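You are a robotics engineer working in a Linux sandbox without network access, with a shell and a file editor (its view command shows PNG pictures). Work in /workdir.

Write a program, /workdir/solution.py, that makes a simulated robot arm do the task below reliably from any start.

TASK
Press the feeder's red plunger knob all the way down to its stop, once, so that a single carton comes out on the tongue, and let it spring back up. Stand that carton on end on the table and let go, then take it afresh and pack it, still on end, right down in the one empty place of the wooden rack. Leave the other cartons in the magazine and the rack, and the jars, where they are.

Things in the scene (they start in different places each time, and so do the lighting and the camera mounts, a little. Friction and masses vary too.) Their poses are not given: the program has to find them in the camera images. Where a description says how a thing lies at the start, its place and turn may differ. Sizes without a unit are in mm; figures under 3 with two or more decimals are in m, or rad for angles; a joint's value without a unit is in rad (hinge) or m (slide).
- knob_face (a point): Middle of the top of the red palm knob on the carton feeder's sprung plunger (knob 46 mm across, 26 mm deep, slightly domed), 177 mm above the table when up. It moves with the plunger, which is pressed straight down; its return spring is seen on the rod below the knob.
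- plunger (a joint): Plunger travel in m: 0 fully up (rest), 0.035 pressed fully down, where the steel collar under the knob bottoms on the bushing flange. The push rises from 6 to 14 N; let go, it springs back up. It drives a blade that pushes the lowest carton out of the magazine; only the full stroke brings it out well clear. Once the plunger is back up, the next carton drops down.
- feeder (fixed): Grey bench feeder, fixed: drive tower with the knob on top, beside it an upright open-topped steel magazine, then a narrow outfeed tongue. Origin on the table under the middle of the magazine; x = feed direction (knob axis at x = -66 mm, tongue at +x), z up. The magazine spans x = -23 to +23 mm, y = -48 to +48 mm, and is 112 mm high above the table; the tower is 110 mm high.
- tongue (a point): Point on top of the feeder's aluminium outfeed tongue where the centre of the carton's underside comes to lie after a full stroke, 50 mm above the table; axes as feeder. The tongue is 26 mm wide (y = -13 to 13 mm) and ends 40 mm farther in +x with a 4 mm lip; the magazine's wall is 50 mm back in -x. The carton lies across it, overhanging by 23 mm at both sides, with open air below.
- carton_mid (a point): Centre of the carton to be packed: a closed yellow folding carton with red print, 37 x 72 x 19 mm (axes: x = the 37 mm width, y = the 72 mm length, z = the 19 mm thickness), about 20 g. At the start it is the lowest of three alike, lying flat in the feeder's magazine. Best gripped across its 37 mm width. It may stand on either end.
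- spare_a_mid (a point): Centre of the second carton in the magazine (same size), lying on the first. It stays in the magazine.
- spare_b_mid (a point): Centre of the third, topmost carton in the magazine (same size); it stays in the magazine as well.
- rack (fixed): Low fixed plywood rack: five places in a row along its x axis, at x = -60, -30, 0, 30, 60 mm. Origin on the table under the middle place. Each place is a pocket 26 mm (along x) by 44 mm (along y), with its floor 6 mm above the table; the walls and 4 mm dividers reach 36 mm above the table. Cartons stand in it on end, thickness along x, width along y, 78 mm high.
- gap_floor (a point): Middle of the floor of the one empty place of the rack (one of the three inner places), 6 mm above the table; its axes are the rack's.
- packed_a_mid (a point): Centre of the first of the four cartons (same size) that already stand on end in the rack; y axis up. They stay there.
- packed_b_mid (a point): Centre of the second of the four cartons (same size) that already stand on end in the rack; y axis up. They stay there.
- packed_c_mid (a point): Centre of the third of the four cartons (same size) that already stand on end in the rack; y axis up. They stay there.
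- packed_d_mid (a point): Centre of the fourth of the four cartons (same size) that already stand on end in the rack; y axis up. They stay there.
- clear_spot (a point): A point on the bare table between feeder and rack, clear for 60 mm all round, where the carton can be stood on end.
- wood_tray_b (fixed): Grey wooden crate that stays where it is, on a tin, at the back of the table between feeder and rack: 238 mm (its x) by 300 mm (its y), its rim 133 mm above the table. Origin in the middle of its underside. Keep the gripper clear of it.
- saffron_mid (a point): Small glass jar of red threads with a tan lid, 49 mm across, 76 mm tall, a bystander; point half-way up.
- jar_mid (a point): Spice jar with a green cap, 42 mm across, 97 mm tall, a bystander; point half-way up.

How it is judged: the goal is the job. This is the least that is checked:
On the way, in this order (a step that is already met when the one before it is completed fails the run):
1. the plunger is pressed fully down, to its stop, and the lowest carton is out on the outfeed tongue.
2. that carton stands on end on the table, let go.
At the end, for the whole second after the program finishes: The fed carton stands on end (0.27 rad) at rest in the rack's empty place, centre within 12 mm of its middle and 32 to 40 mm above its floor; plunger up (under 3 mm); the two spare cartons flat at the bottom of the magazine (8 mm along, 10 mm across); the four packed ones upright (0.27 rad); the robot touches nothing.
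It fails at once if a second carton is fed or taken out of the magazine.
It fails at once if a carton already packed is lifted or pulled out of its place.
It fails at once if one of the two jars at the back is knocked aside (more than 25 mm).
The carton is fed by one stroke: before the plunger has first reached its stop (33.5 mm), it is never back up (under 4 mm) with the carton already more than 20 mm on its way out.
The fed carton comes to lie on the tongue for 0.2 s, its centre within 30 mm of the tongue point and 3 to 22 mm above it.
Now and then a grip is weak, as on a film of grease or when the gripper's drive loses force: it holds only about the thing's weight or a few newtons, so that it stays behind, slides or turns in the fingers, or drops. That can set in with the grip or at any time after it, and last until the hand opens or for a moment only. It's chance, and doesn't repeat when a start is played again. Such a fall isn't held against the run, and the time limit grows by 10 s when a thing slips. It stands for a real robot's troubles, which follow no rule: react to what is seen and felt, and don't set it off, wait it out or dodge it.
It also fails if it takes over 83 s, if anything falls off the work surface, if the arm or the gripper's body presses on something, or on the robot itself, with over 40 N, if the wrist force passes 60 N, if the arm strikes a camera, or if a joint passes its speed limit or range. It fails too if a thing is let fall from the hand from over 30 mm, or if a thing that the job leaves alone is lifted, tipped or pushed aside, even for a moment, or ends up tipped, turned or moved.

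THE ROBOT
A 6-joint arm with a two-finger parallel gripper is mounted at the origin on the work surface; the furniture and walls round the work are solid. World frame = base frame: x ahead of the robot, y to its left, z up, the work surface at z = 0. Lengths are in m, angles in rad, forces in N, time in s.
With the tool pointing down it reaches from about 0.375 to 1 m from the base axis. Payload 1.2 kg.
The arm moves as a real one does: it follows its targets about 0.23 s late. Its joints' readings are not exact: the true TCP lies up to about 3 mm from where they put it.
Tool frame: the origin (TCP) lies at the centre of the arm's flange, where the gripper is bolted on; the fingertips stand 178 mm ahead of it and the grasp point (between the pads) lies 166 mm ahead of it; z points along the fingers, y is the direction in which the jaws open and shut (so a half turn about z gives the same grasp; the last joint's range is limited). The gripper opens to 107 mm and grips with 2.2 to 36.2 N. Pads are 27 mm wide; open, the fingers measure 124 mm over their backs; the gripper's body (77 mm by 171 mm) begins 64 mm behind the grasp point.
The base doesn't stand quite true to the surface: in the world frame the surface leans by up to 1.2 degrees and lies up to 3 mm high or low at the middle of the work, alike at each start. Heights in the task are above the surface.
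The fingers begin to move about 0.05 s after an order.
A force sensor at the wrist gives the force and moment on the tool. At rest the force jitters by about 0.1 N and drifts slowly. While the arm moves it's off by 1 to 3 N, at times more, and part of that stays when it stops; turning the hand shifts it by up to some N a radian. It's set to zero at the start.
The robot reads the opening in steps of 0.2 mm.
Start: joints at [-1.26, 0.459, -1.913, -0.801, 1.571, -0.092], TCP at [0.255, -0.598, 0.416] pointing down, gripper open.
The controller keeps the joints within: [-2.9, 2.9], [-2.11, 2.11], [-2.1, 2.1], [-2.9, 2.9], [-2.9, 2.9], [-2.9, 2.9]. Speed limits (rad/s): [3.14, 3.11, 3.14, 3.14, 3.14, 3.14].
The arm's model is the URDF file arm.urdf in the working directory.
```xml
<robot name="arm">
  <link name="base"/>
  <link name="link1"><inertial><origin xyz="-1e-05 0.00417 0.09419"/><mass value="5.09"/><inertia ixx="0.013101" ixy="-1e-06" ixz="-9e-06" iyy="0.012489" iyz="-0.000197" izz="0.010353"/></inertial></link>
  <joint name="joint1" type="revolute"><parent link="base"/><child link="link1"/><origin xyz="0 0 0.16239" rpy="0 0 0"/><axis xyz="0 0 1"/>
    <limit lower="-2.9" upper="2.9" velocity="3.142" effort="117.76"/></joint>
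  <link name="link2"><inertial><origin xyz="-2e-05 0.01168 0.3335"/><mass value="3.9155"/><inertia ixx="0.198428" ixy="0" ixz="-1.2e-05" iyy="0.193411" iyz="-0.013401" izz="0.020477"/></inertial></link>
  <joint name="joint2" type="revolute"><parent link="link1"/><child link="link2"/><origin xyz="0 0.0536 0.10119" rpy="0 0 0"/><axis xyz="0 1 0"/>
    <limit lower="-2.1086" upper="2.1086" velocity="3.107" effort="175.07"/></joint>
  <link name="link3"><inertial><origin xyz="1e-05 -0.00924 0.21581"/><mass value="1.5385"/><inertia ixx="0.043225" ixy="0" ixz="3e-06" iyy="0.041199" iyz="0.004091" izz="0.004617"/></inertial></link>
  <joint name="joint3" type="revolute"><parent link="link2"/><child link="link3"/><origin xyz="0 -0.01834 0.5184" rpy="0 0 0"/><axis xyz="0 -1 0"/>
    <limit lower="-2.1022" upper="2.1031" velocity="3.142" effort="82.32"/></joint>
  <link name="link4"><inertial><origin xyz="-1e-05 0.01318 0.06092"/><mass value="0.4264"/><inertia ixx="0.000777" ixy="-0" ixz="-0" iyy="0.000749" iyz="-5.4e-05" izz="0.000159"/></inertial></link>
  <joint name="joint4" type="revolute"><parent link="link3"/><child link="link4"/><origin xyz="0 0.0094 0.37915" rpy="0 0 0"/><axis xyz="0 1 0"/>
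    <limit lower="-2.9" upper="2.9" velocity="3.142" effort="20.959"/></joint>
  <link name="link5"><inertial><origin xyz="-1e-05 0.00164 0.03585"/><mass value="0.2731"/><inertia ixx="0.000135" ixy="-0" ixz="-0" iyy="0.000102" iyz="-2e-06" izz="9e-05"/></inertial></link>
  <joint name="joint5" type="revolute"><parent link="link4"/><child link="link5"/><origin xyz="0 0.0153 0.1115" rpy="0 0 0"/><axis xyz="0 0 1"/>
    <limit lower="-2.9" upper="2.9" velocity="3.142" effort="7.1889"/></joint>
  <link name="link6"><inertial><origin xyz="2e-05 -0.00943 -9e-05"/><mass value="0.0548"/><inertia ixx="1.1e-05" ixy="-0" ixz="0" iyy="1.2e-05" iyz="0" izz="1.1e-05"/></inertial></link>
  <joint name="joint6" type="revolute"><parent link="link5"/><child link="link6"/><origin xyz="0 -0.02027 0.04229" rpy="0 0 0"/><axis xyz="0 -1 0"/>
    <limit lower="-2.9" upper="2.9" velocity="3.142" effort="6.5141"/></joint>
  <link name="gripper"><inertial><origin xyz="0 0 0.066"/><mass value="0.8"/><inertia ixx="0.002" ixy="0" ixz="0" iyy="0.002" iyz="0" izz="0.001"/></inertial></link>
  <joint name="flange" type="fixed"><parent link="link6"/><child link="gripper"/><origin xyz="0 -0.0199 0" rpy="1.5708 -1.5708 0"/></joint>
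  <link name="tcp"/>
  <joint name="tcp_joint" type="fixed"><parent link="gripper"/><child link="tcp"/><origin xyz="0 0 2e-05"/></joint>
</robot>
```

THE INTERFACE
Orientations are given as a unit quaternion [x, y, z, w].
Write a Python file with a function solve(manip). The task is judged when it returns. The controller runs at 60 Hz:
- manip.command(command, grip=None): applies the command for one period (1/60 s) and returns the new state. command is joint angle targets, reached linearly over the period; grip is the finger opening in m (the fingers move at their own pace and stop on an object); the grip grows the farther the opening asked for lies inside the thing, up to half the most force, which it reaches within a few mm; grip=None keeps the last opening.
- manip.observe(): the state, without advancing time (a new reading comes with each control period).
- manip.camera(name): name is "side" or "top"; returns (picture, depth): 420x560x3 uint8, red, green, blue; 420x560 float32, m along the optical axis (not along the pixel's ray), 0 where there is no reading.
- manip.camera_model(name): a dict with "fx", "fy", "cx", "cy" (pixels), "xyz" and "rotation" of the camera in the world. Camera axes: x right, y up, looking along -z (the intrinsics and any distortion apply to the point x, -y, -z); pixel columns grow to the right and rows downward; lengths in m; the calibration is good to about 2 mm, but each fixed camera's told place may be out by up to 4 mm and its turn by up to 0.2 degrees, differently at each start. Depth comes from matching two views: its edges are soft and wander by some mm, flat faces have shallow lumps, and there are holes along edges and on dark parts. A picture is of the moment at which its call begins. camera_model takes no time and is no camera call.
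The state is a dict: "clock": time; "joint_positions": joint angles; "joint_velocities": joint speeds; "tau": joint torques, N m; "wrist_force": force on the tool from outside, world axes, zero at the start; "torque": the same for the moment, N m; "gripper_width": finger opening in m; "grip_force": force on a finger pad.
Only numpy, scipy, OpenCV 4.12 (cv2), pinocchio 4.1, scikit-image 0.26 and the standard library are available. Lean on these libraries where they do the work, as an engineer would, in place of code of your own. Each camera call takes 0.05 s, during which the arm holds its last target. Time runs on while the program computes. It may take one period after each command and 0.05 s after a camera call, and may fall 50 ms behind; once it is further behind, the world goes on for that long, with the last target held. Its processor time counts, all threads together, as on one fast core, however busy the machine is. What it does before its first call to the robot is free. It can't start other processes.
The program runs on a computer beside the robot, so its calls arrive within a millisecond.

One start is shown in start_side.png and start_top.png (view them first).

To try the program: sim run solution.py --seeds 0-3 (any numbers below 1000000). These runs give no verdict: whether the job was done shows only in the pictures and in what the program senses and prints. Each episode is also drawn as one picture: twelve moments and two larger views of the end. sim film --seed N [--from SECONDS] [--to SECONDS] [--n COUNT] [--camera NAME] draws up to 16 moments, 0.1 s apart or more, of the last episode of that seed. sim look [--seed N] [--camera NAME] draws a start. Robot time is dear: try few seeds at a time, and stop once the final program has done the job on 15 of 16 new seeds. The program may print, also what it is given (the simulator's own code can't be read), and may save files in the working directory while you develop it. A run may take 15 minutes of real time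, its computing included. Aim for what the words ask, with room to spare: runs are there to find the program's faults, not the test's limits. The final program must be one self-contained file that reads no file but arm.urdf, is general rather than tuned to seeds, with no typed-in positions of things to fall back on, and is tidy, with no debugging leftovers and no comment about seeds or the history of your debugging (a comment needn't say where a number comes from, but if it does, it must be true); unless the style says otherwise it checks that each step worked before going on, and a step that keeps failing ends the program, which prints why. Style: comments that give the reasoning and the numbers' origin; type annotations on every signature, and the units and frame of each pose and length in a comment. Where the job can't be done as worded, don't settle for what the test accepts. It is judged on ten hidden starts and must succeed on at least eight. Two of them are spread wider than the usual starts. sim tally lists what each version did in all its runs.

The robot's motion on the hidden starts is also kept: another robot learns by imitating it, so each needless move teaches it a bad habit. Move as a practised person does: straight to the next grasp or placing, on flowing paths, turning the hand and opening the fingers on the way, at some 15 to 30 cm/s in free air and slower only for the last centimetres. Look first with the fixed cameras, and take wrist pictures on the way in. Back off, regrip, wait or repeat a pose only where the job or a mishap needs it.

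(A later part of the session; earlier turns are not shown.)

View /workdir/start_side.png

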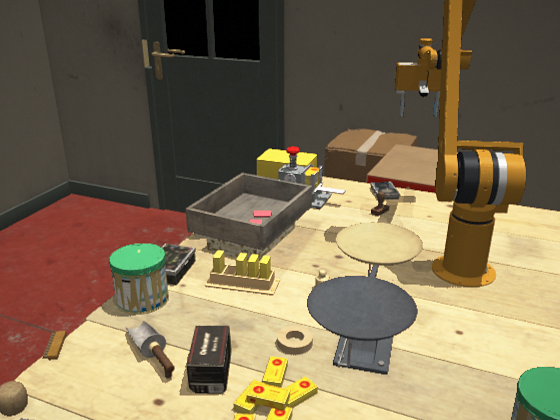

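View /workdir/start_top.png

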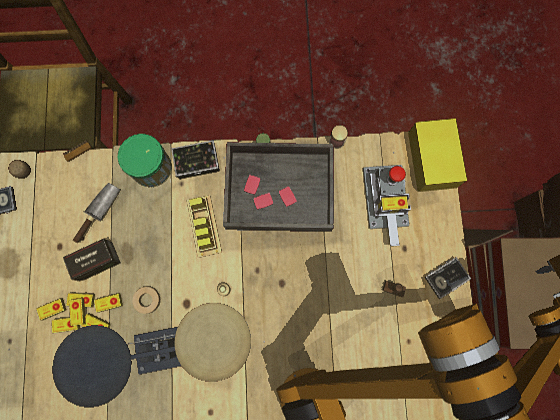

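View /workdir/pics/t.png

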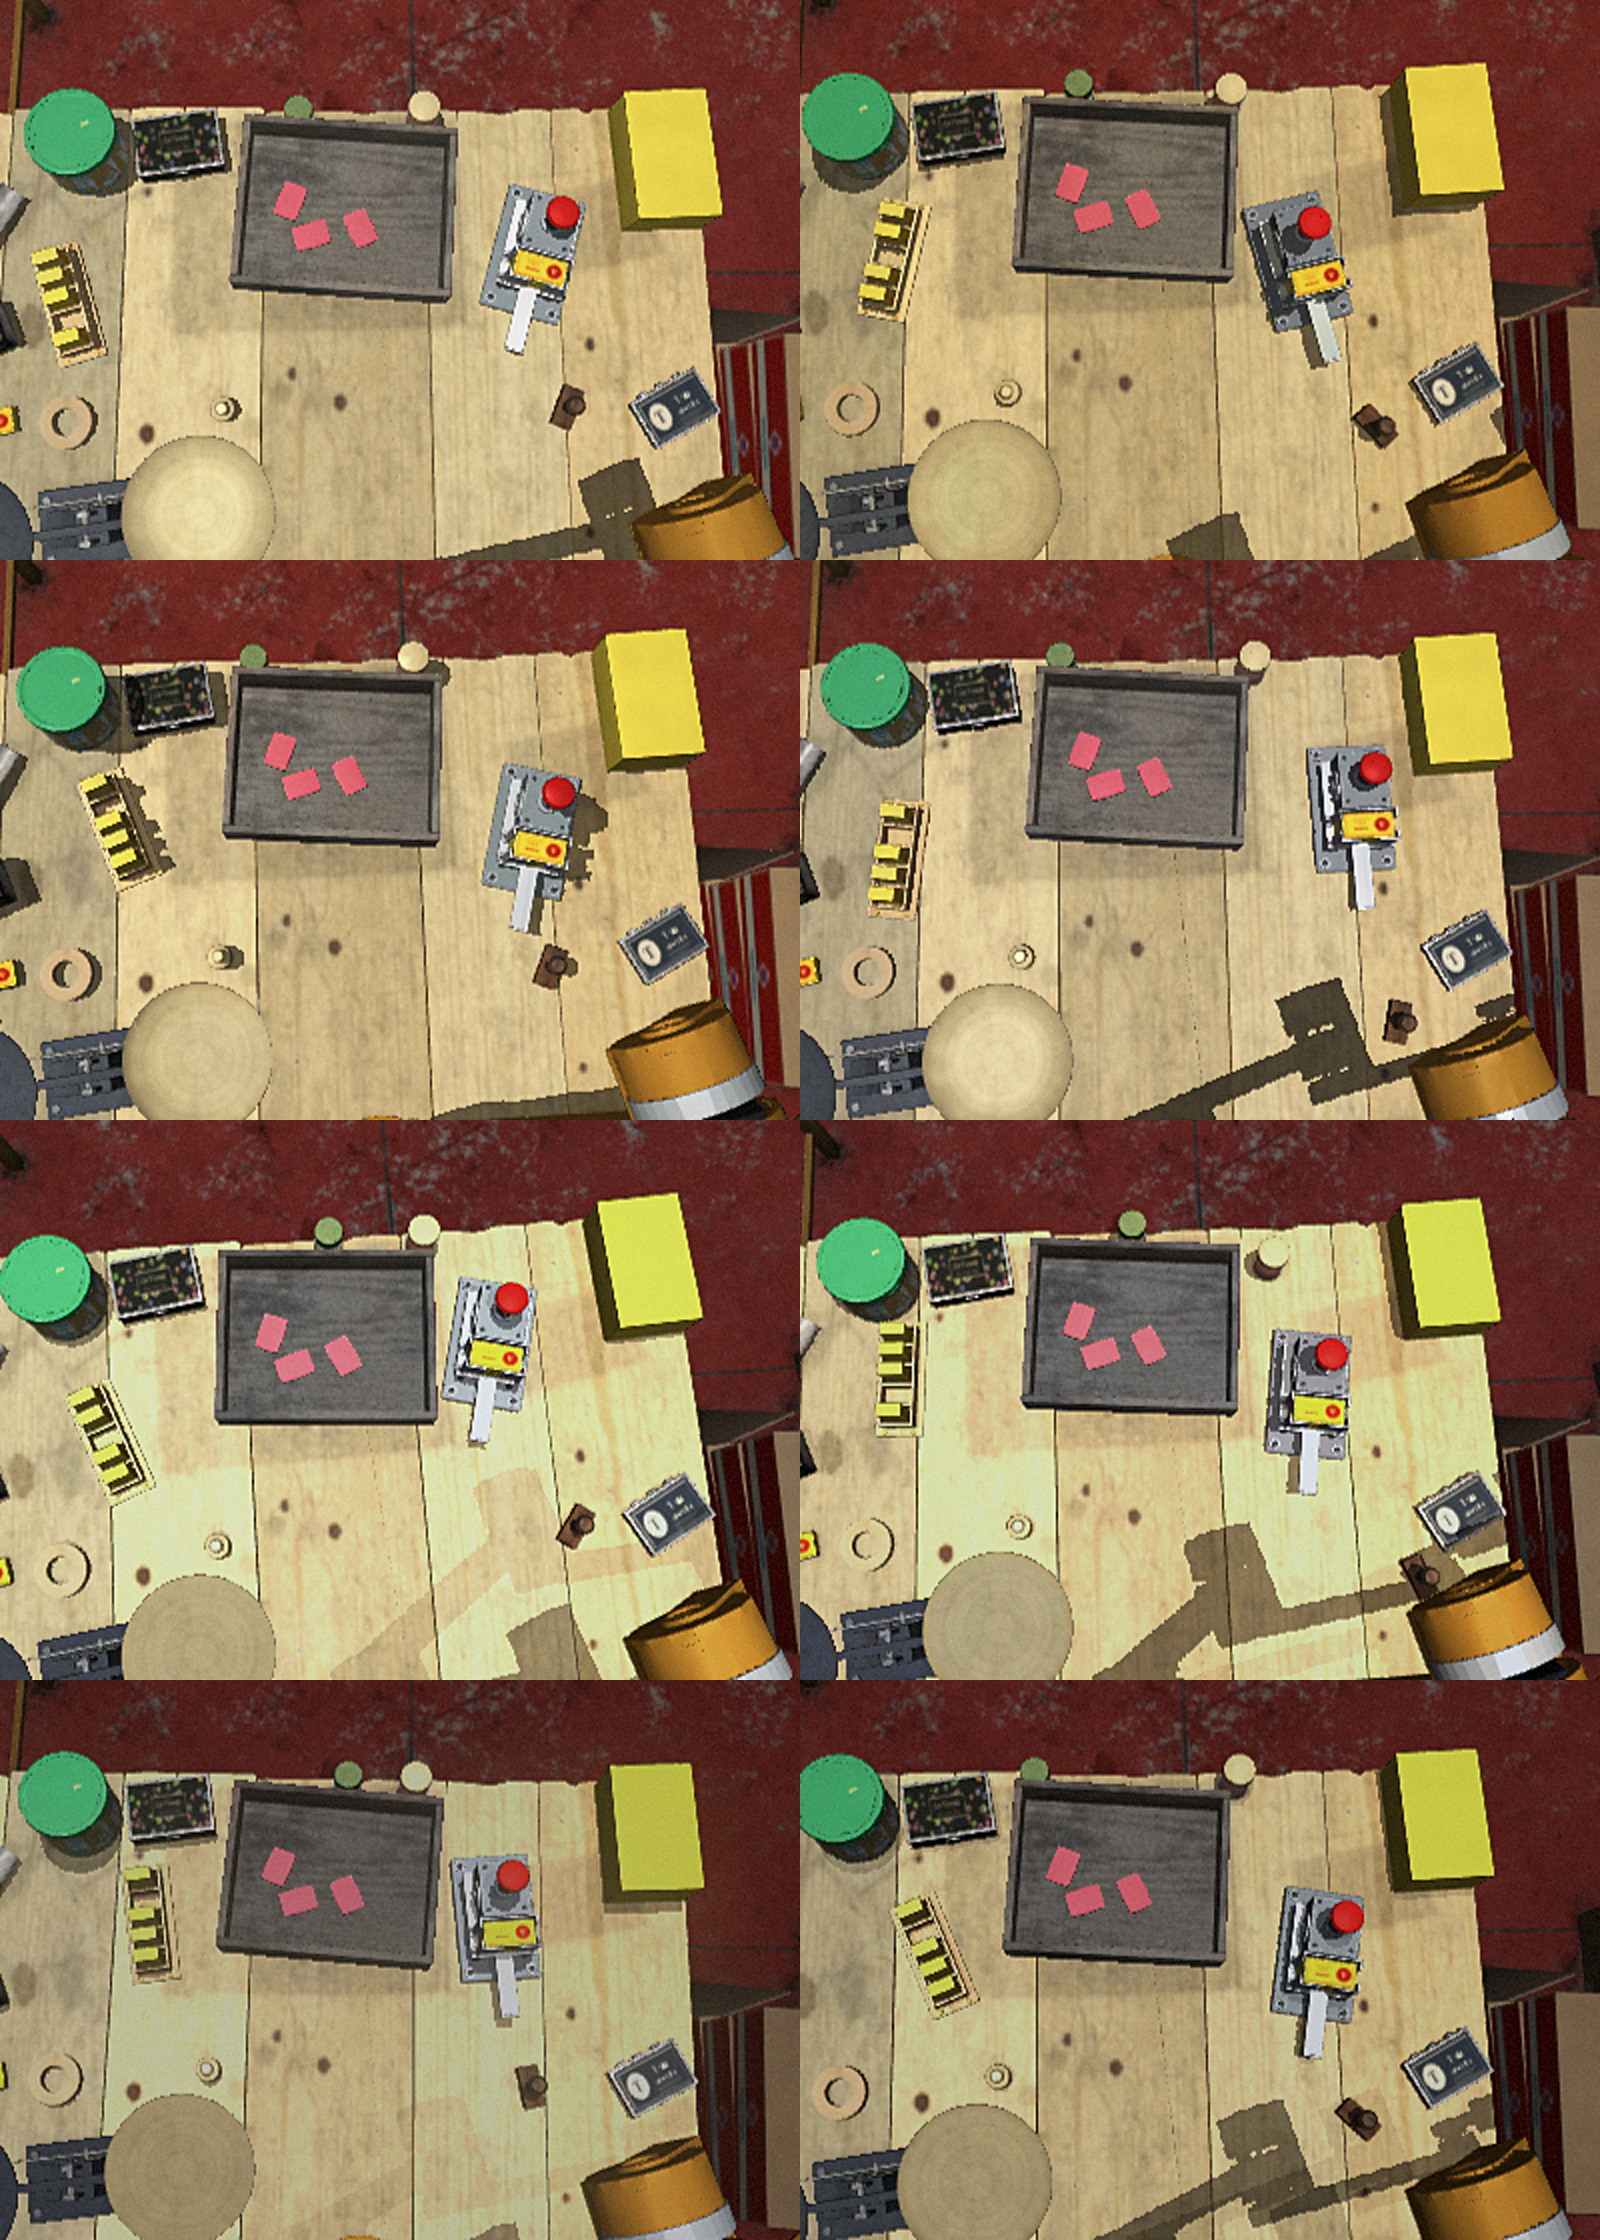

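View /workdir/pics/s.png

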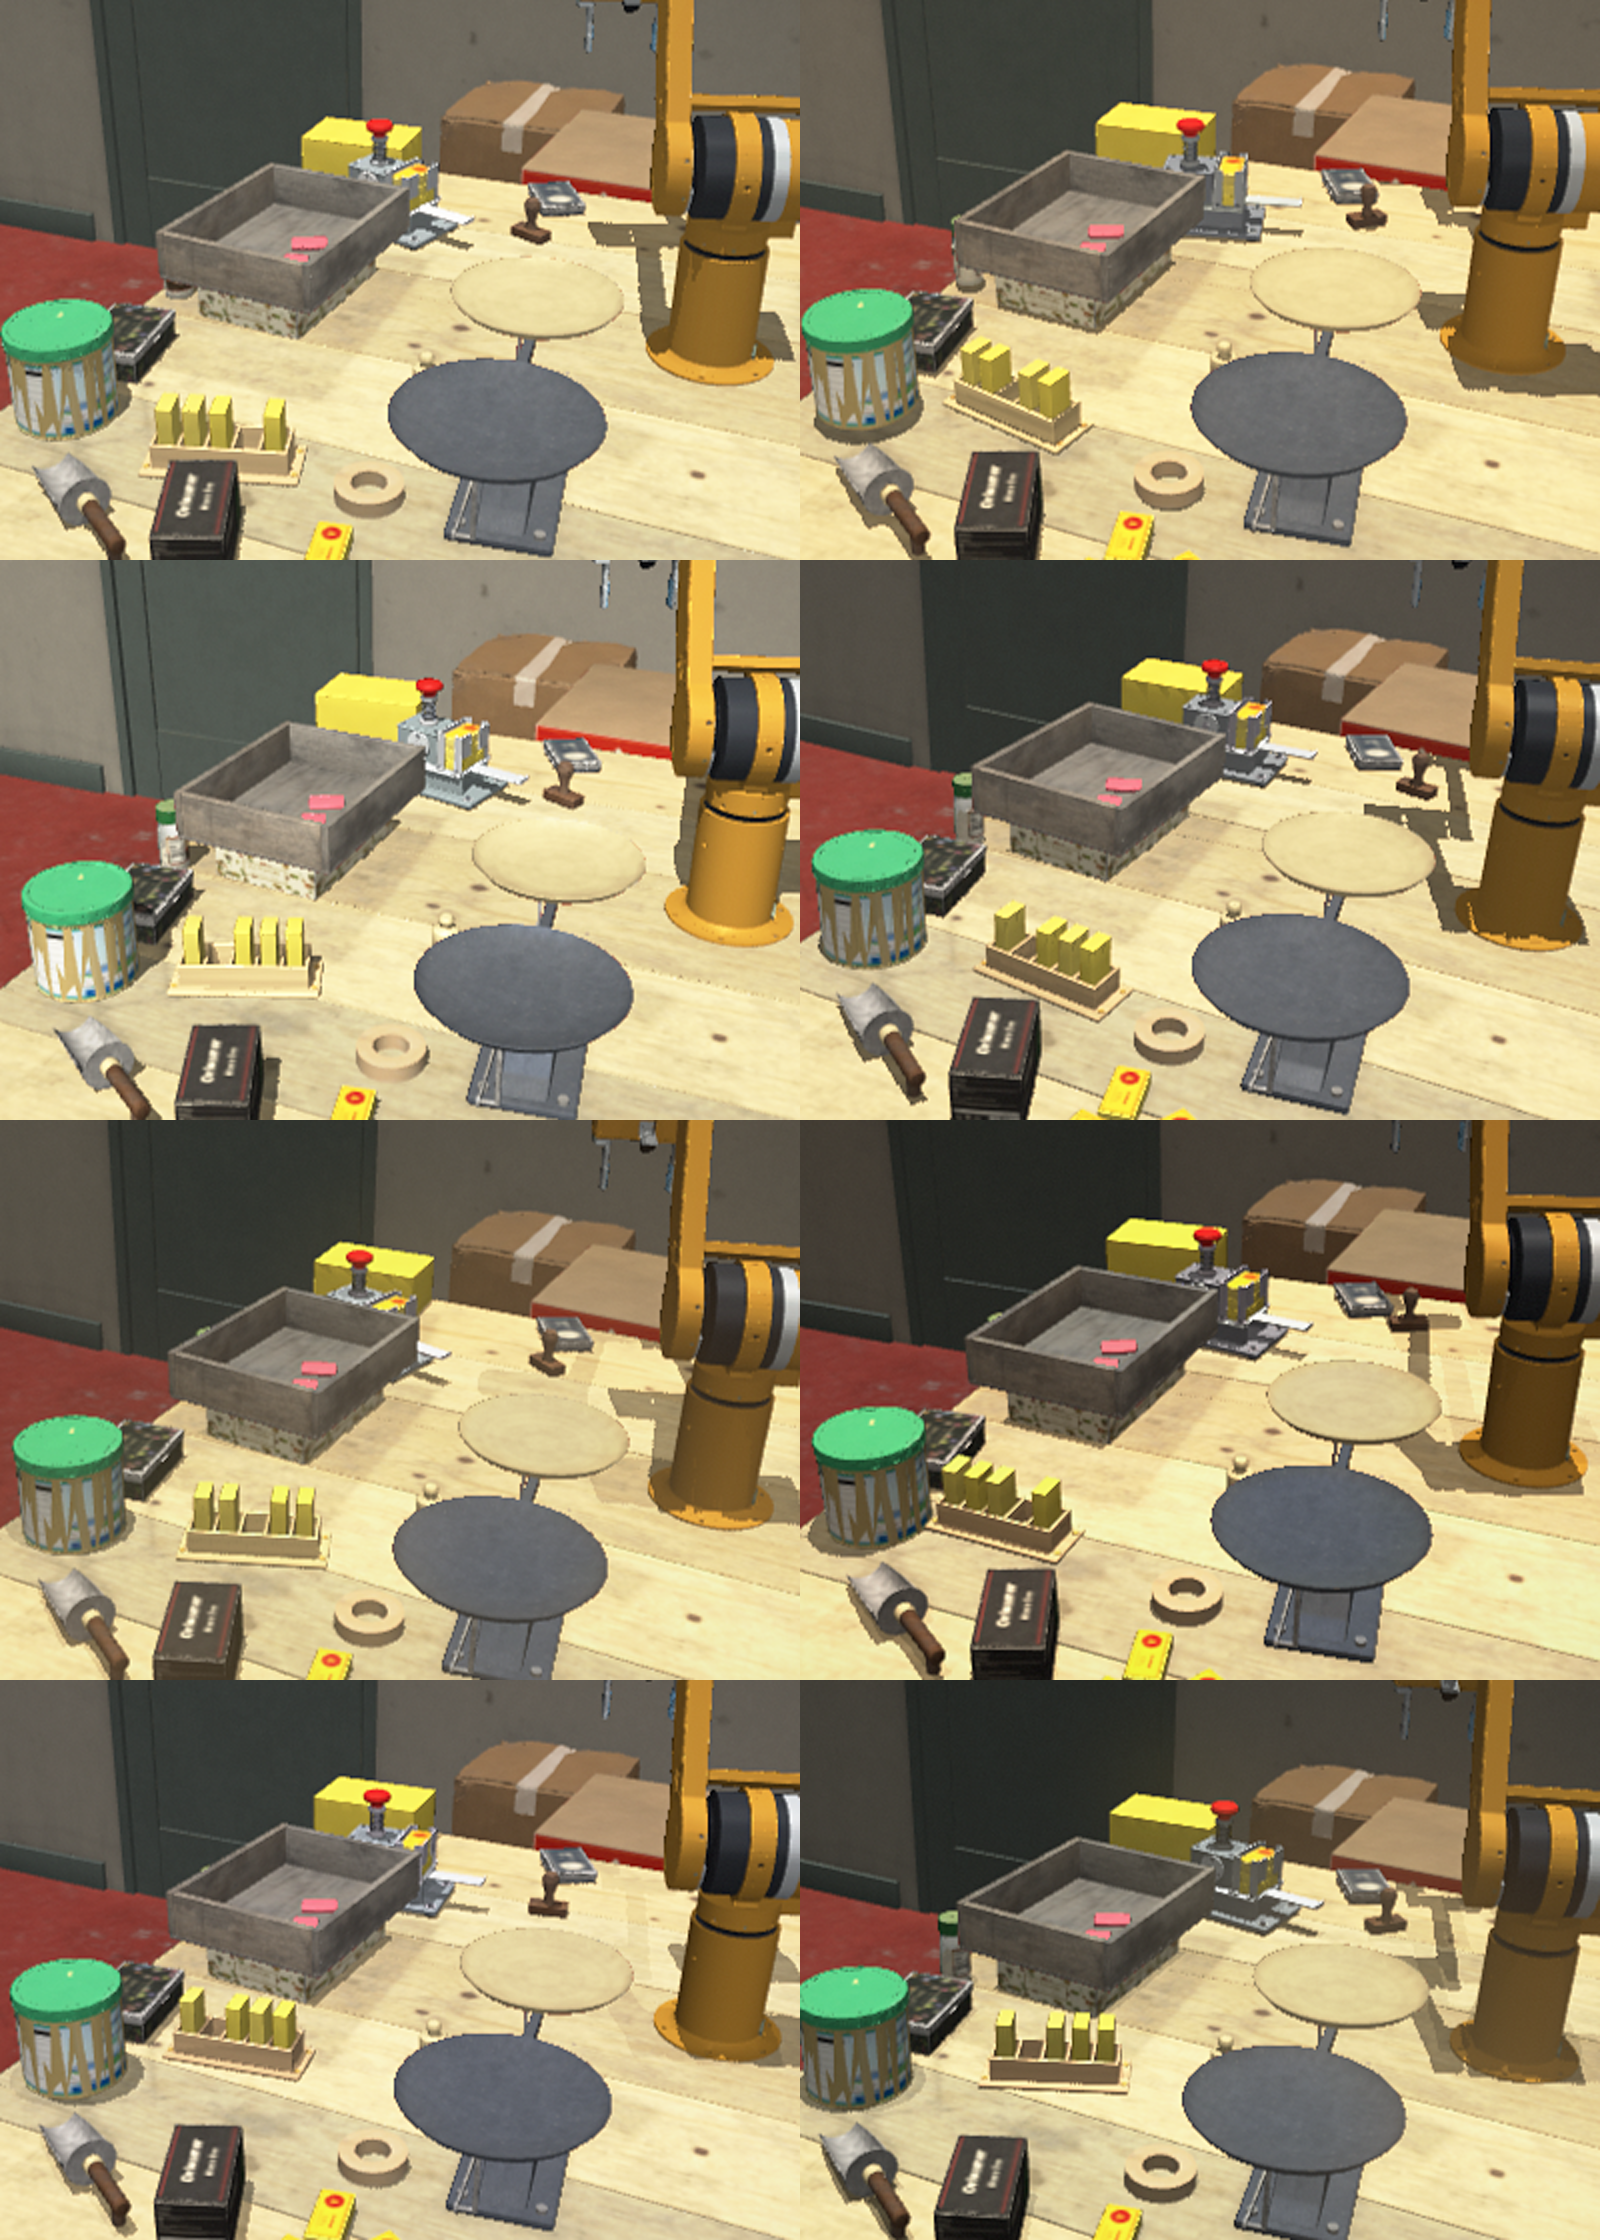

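```bash
cd /workdir; cat > lib.py <<'E'
import numpy as np,pickle,cv2
from scipy.spatial.transform import Rotation as Rot
def load(i): return pickle.load(open('data/s%d.pkl'%i,'rb'))
def cloud(dep,m):
    v,u=np.mgrid[:420,:560]
    p=np.stack([(u-m['cx'])/m['fx']*dep,-(v-m['cy'])/m['fy']*dep,-dep],-1)
    return p@Rot.from_quat(m['rotation']).as_matrix().T+m['xyz']
E
cat > v2.py <<'E'
from lib import *
d=load(0)
for n in('top','side'):
    D=np.array([x[1] for x in d[n]]);I=np.array([x[0] for x in d[n]]).astype(float)
    ok=(D>0).all(0);print(n,np.median(D.std(0)[ok]),np.median(I.std(0)),ok.mean())
out=[]
for n in ('top','side'):
    P=cloud(d[n][0][1],d[n+'_m']);ok=d[n][0][1]>0
    h=cv2.applyColorMap(np.clip((P[...,2]+.02)/.22*255,0,255).astype('u1'),cv2.COLORMAP_TURBO);h[~ok]=0
    h2=cv2.applyColorMap(np.clip((P[...,2]+.02)/.04*255,0,255).astype('u1'),cv2.COLORMAP_TURBO);h2[~ok]=0
    out.append(np.hstack([h,h2]))
cv2.imwrite('pics/a.png',cv2.resize(np.vstack(out),None,fx=1.7,fy=1.7,interpolation=0))
for i in range(8):
  d=load(i)
  for n in ('top','side'):
    P=cloud(d[n][0][1],d[n+'_m']);ok=(d[n][0][1]>0)&(abs(P[...,2])<.025)&(P[...,0]>.2)&(P[...,0]<.8)&(abs(P[...,1])<.45)
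    p=P[ok];A=np.c_[p[:,0]-.55,p[:,1],np.ones(len(p))];k=np.ones(len(p),bool)
    for _ in range(6):
        c=np.linalg.lstsq(A[k],p[k,2],rcond=None)[0];r=p[:,2]-A@c;k=abs(r)<2.5*r[k].std()
    I=d[n][0][0].astype(int);red=(I[...,0]>130)&(I[...,1]<60)&(I[...,2]<60)&(P[...,2]>.14)&(P[...,2]<.2)&(d[n][0][1]>0)&(P[...,0]>.3)&(abs(P[...,1])<.6)
    print(i,n,c.round(4),r[k].std().round(4),np.median(P[red],0).round(4),red.sum())
E
python v2.py
```

View /workdir/pics/a.png

```text
top 0.0033499228 2.165063509461097 0.9053784013605443
side 0.005520308 0.5 0.8654166666666666
0 top [-0.0101 -0.0074  0.0031] 0.0039 [ 0.5627 -0.2337  0.1755] 163
0 side [-0.01   -0.0025 -0.0077] 0.004 [ 0.5631 -0.2387  0.1528] 12
1 top [-0.0094 -0.003   0.0036] 0.0038 [ 0.5129 -0.1833  0.1745] 138
1 side [-0.0074 -0.0026 -0.0031] 0.0044 [ 0.5211 -0.1991  0.1621] 43
2 top [-0.0081 -0.0038  0.0049] 0.0038 [ 0.5094 -0.2424  0.1788] 165
2 side [-0.004  -0.0027 -0.0086] 0.005 [ 0.5129 -0.2485  0.1535] 9
3 top [-0.0124 -0.0088  0.0058] 0.0038 [ 0.5456 -0.2648  0.1801] 150
3 side [-0.0128 -0.0037  0.0058] 0.0042 [ 0.5496 -0.2624  0.1691] 4
4 top [-0.0109 -0.0057 -0.0083] 0.0038 [ 0.5982 -0.1991  0.1623] 125
4 side [-0.0139 -0.0005 -0.0074] 0.0039 [ 0.6102 -0.205   0.1579] 23
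5 top [-0.0093 -0.0039  0.0018] 0.0039 [ 0.5163 -0.2138  0.1752] 154
5 side [-0.0028 -0.002   0.0033] 0.0033 [ 0.5184 -0.2168  0.1645] 25
6 top [-0.0086 -0.0071  0.0013] 0.0039 [ 0.5706 -0.1948  0.171 ] 123
6 side [-0.0087 -0.0083  0.0033] 0.0039 [ 0.5673 -0.1884  0.1673] 27
7 top [-0.0058 -0.0047 -0.    ] 0.0038 [ 0.5056 -0.244   0.1748] 169
7 side [-0.0085 -0.0072 -0.0028] 0.0044 [ 0.5193 -0.2672  0.1588] 13
```

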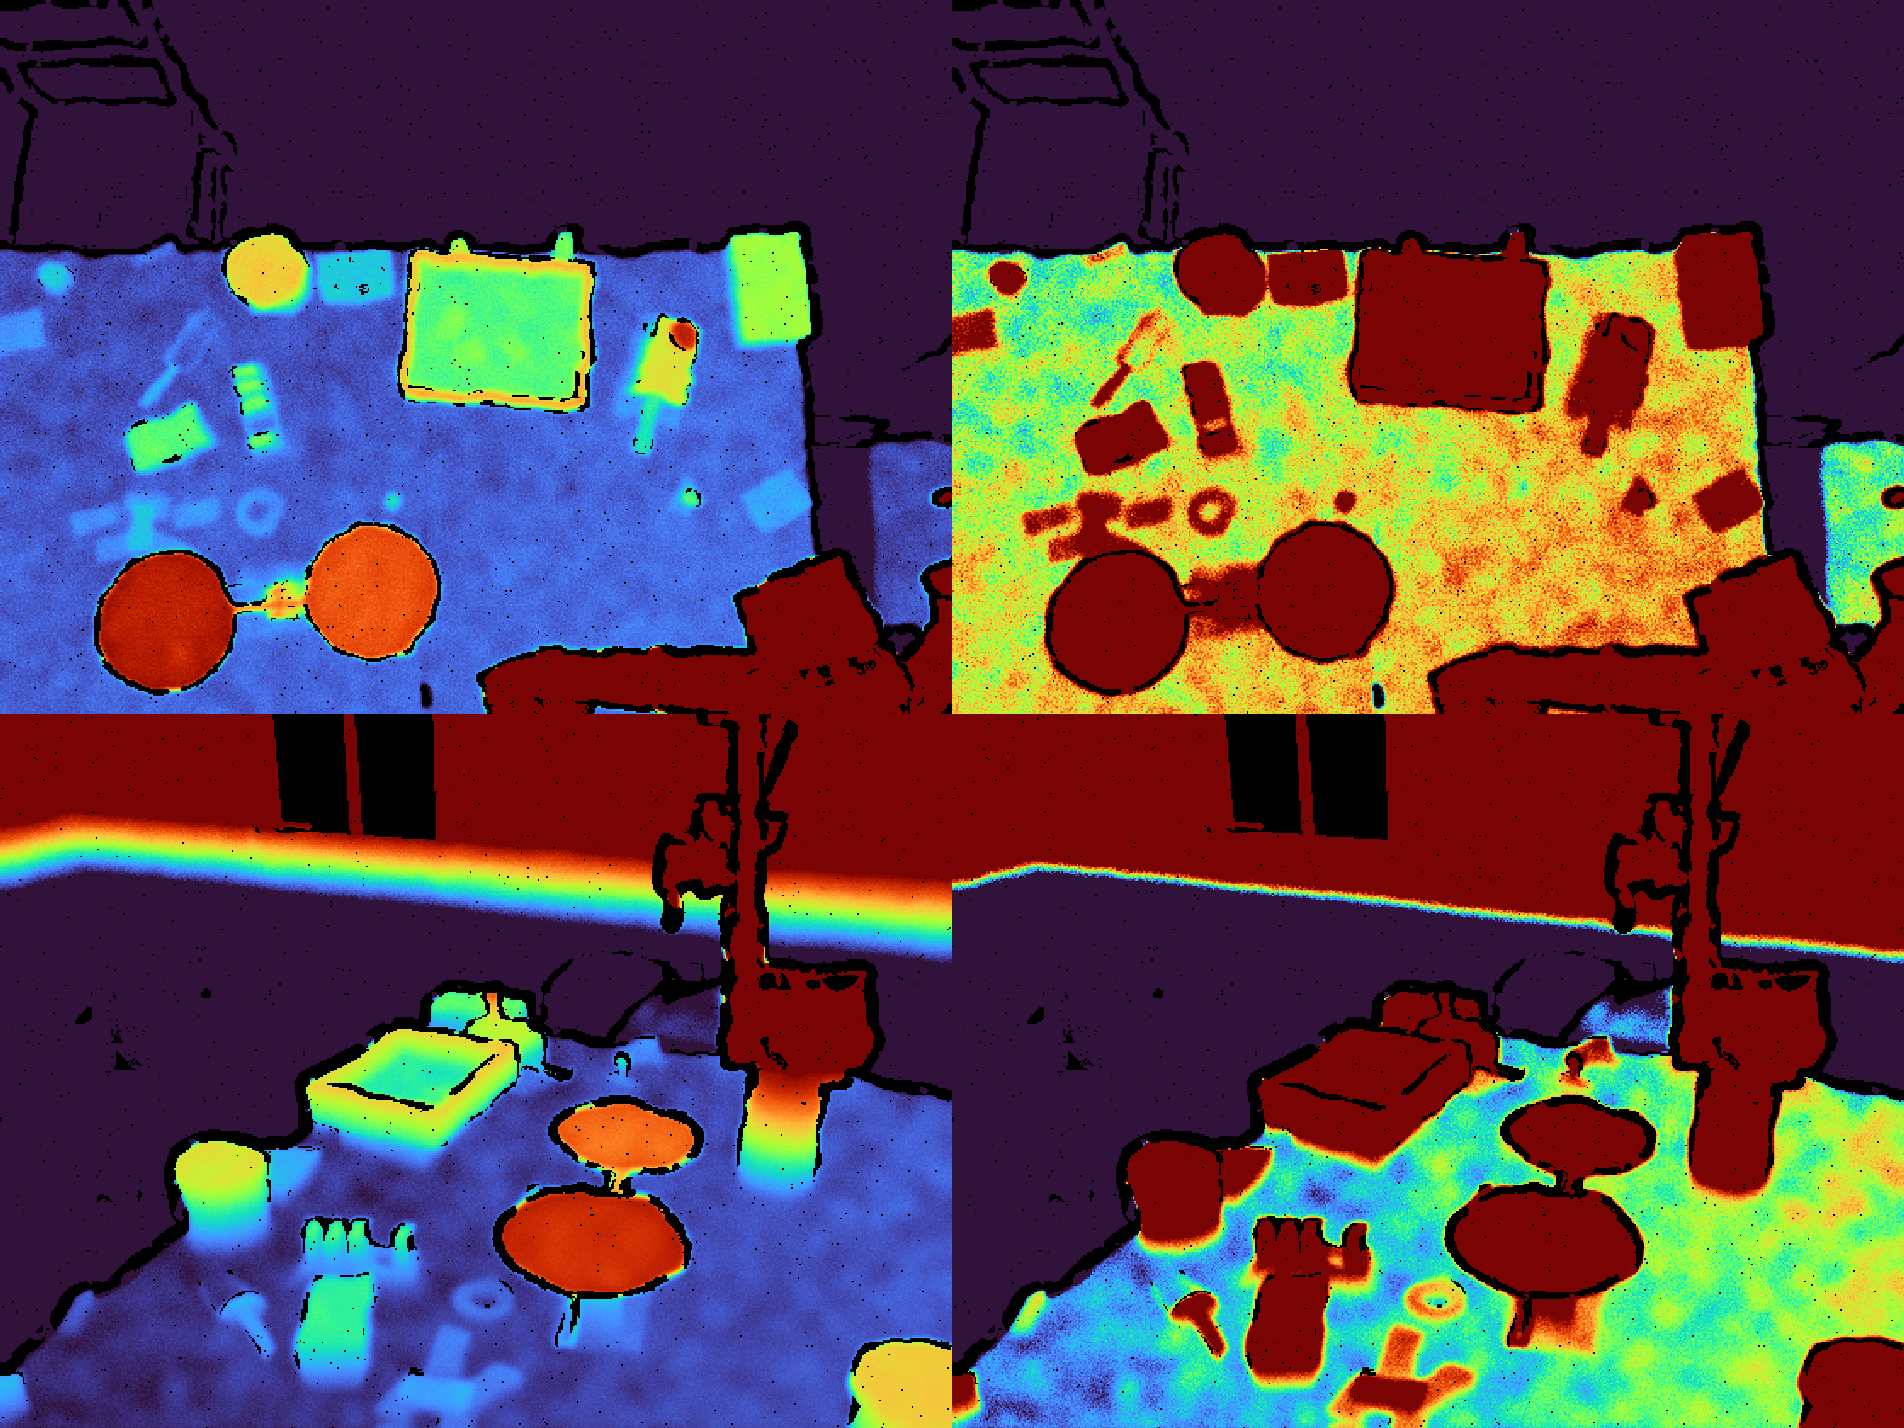

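```bash
cd /workdir; cat > v3.py <<'E'
from lib import *
import pinocchio as pin
rows=[]
def proj(p,m):
    c=(np.array(p)-m['xyz'])@Rot.from_quat(m['rotation']).as_matrix();return int(m['cx']+m['fx']*c[0]/-c[2]),int(m['cy']-m['fy']*c[1]/-c[2])
for i in (0,1,4,5):
    d=load(i);r=[]
    for n,p,w in(('top',(.5,.34,.05),45),('side',(.5,.34,.04),55),('top',(.49,-.21,.1),55),('side',(.49,-.21,.1),45)):
        u,v=proj(p,d[n+'_m']);I=np.mean([x[0] for x in d[n]],0).astype('u1')
        r.append(cv2.resize(I[v-w:v+w,u-w:u+w],(495,495),interpolation=0))
    rows.append(np.hstack(r))
cv2.imwrite('pics/a.png',np.vstack(rows)[...,::-1])
ims=[]
for i in (2,4,5,6):
    d=load(i);D=np.median([x[1] for x in d['top']],0);P=cloud(D,d['top_m'])[D>0]
    H=np.full((200,240),-.02);a=((0.9-P[:,0])/.004).astype(int);b=((.55-P[:,1])/.004).astype(int);k=(a>=0)&(a<200)&(b>=0)&(b<240)
    np.maximum.at(H,(a[k],b[k]),P[k,2])
    h=cv2.resize(cv2.applyColorMap(np.clip((H+.02)/.22*255,0,255).astype('u1'),cv2.COLORMAP_TURBO),None,fx=4,fy=4,interpolation=0)
    for x in np.arange(.1,.9,.1): cv2.line(h,(0,int((.9-x)*1000)),(960,int((.9-x)*1000)),(255,255,255));cv2.putText(h,'%.1f'%x,(0,int((.9-x)*1000)),0,.6,(255,255,255))
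    for y in np.arange(-.4,.55,.1): cv2.line(h,(int((.55-y)*1000),0),(int((.55-y)*1000),800),(255,255,255));cv2.putText(h,'%.1f'%y,(int((.55-y)*1000),20),0,.6,(255,255,255))
    ims.append(h)
cv2.imwrite('pics/b.png',np.vstack([np.hstack(ims[:2]),np.hstack(ims[2:])]))
E
python v3.py
```

View /workdir/pics/a.png

View /workdir/pics/b.png

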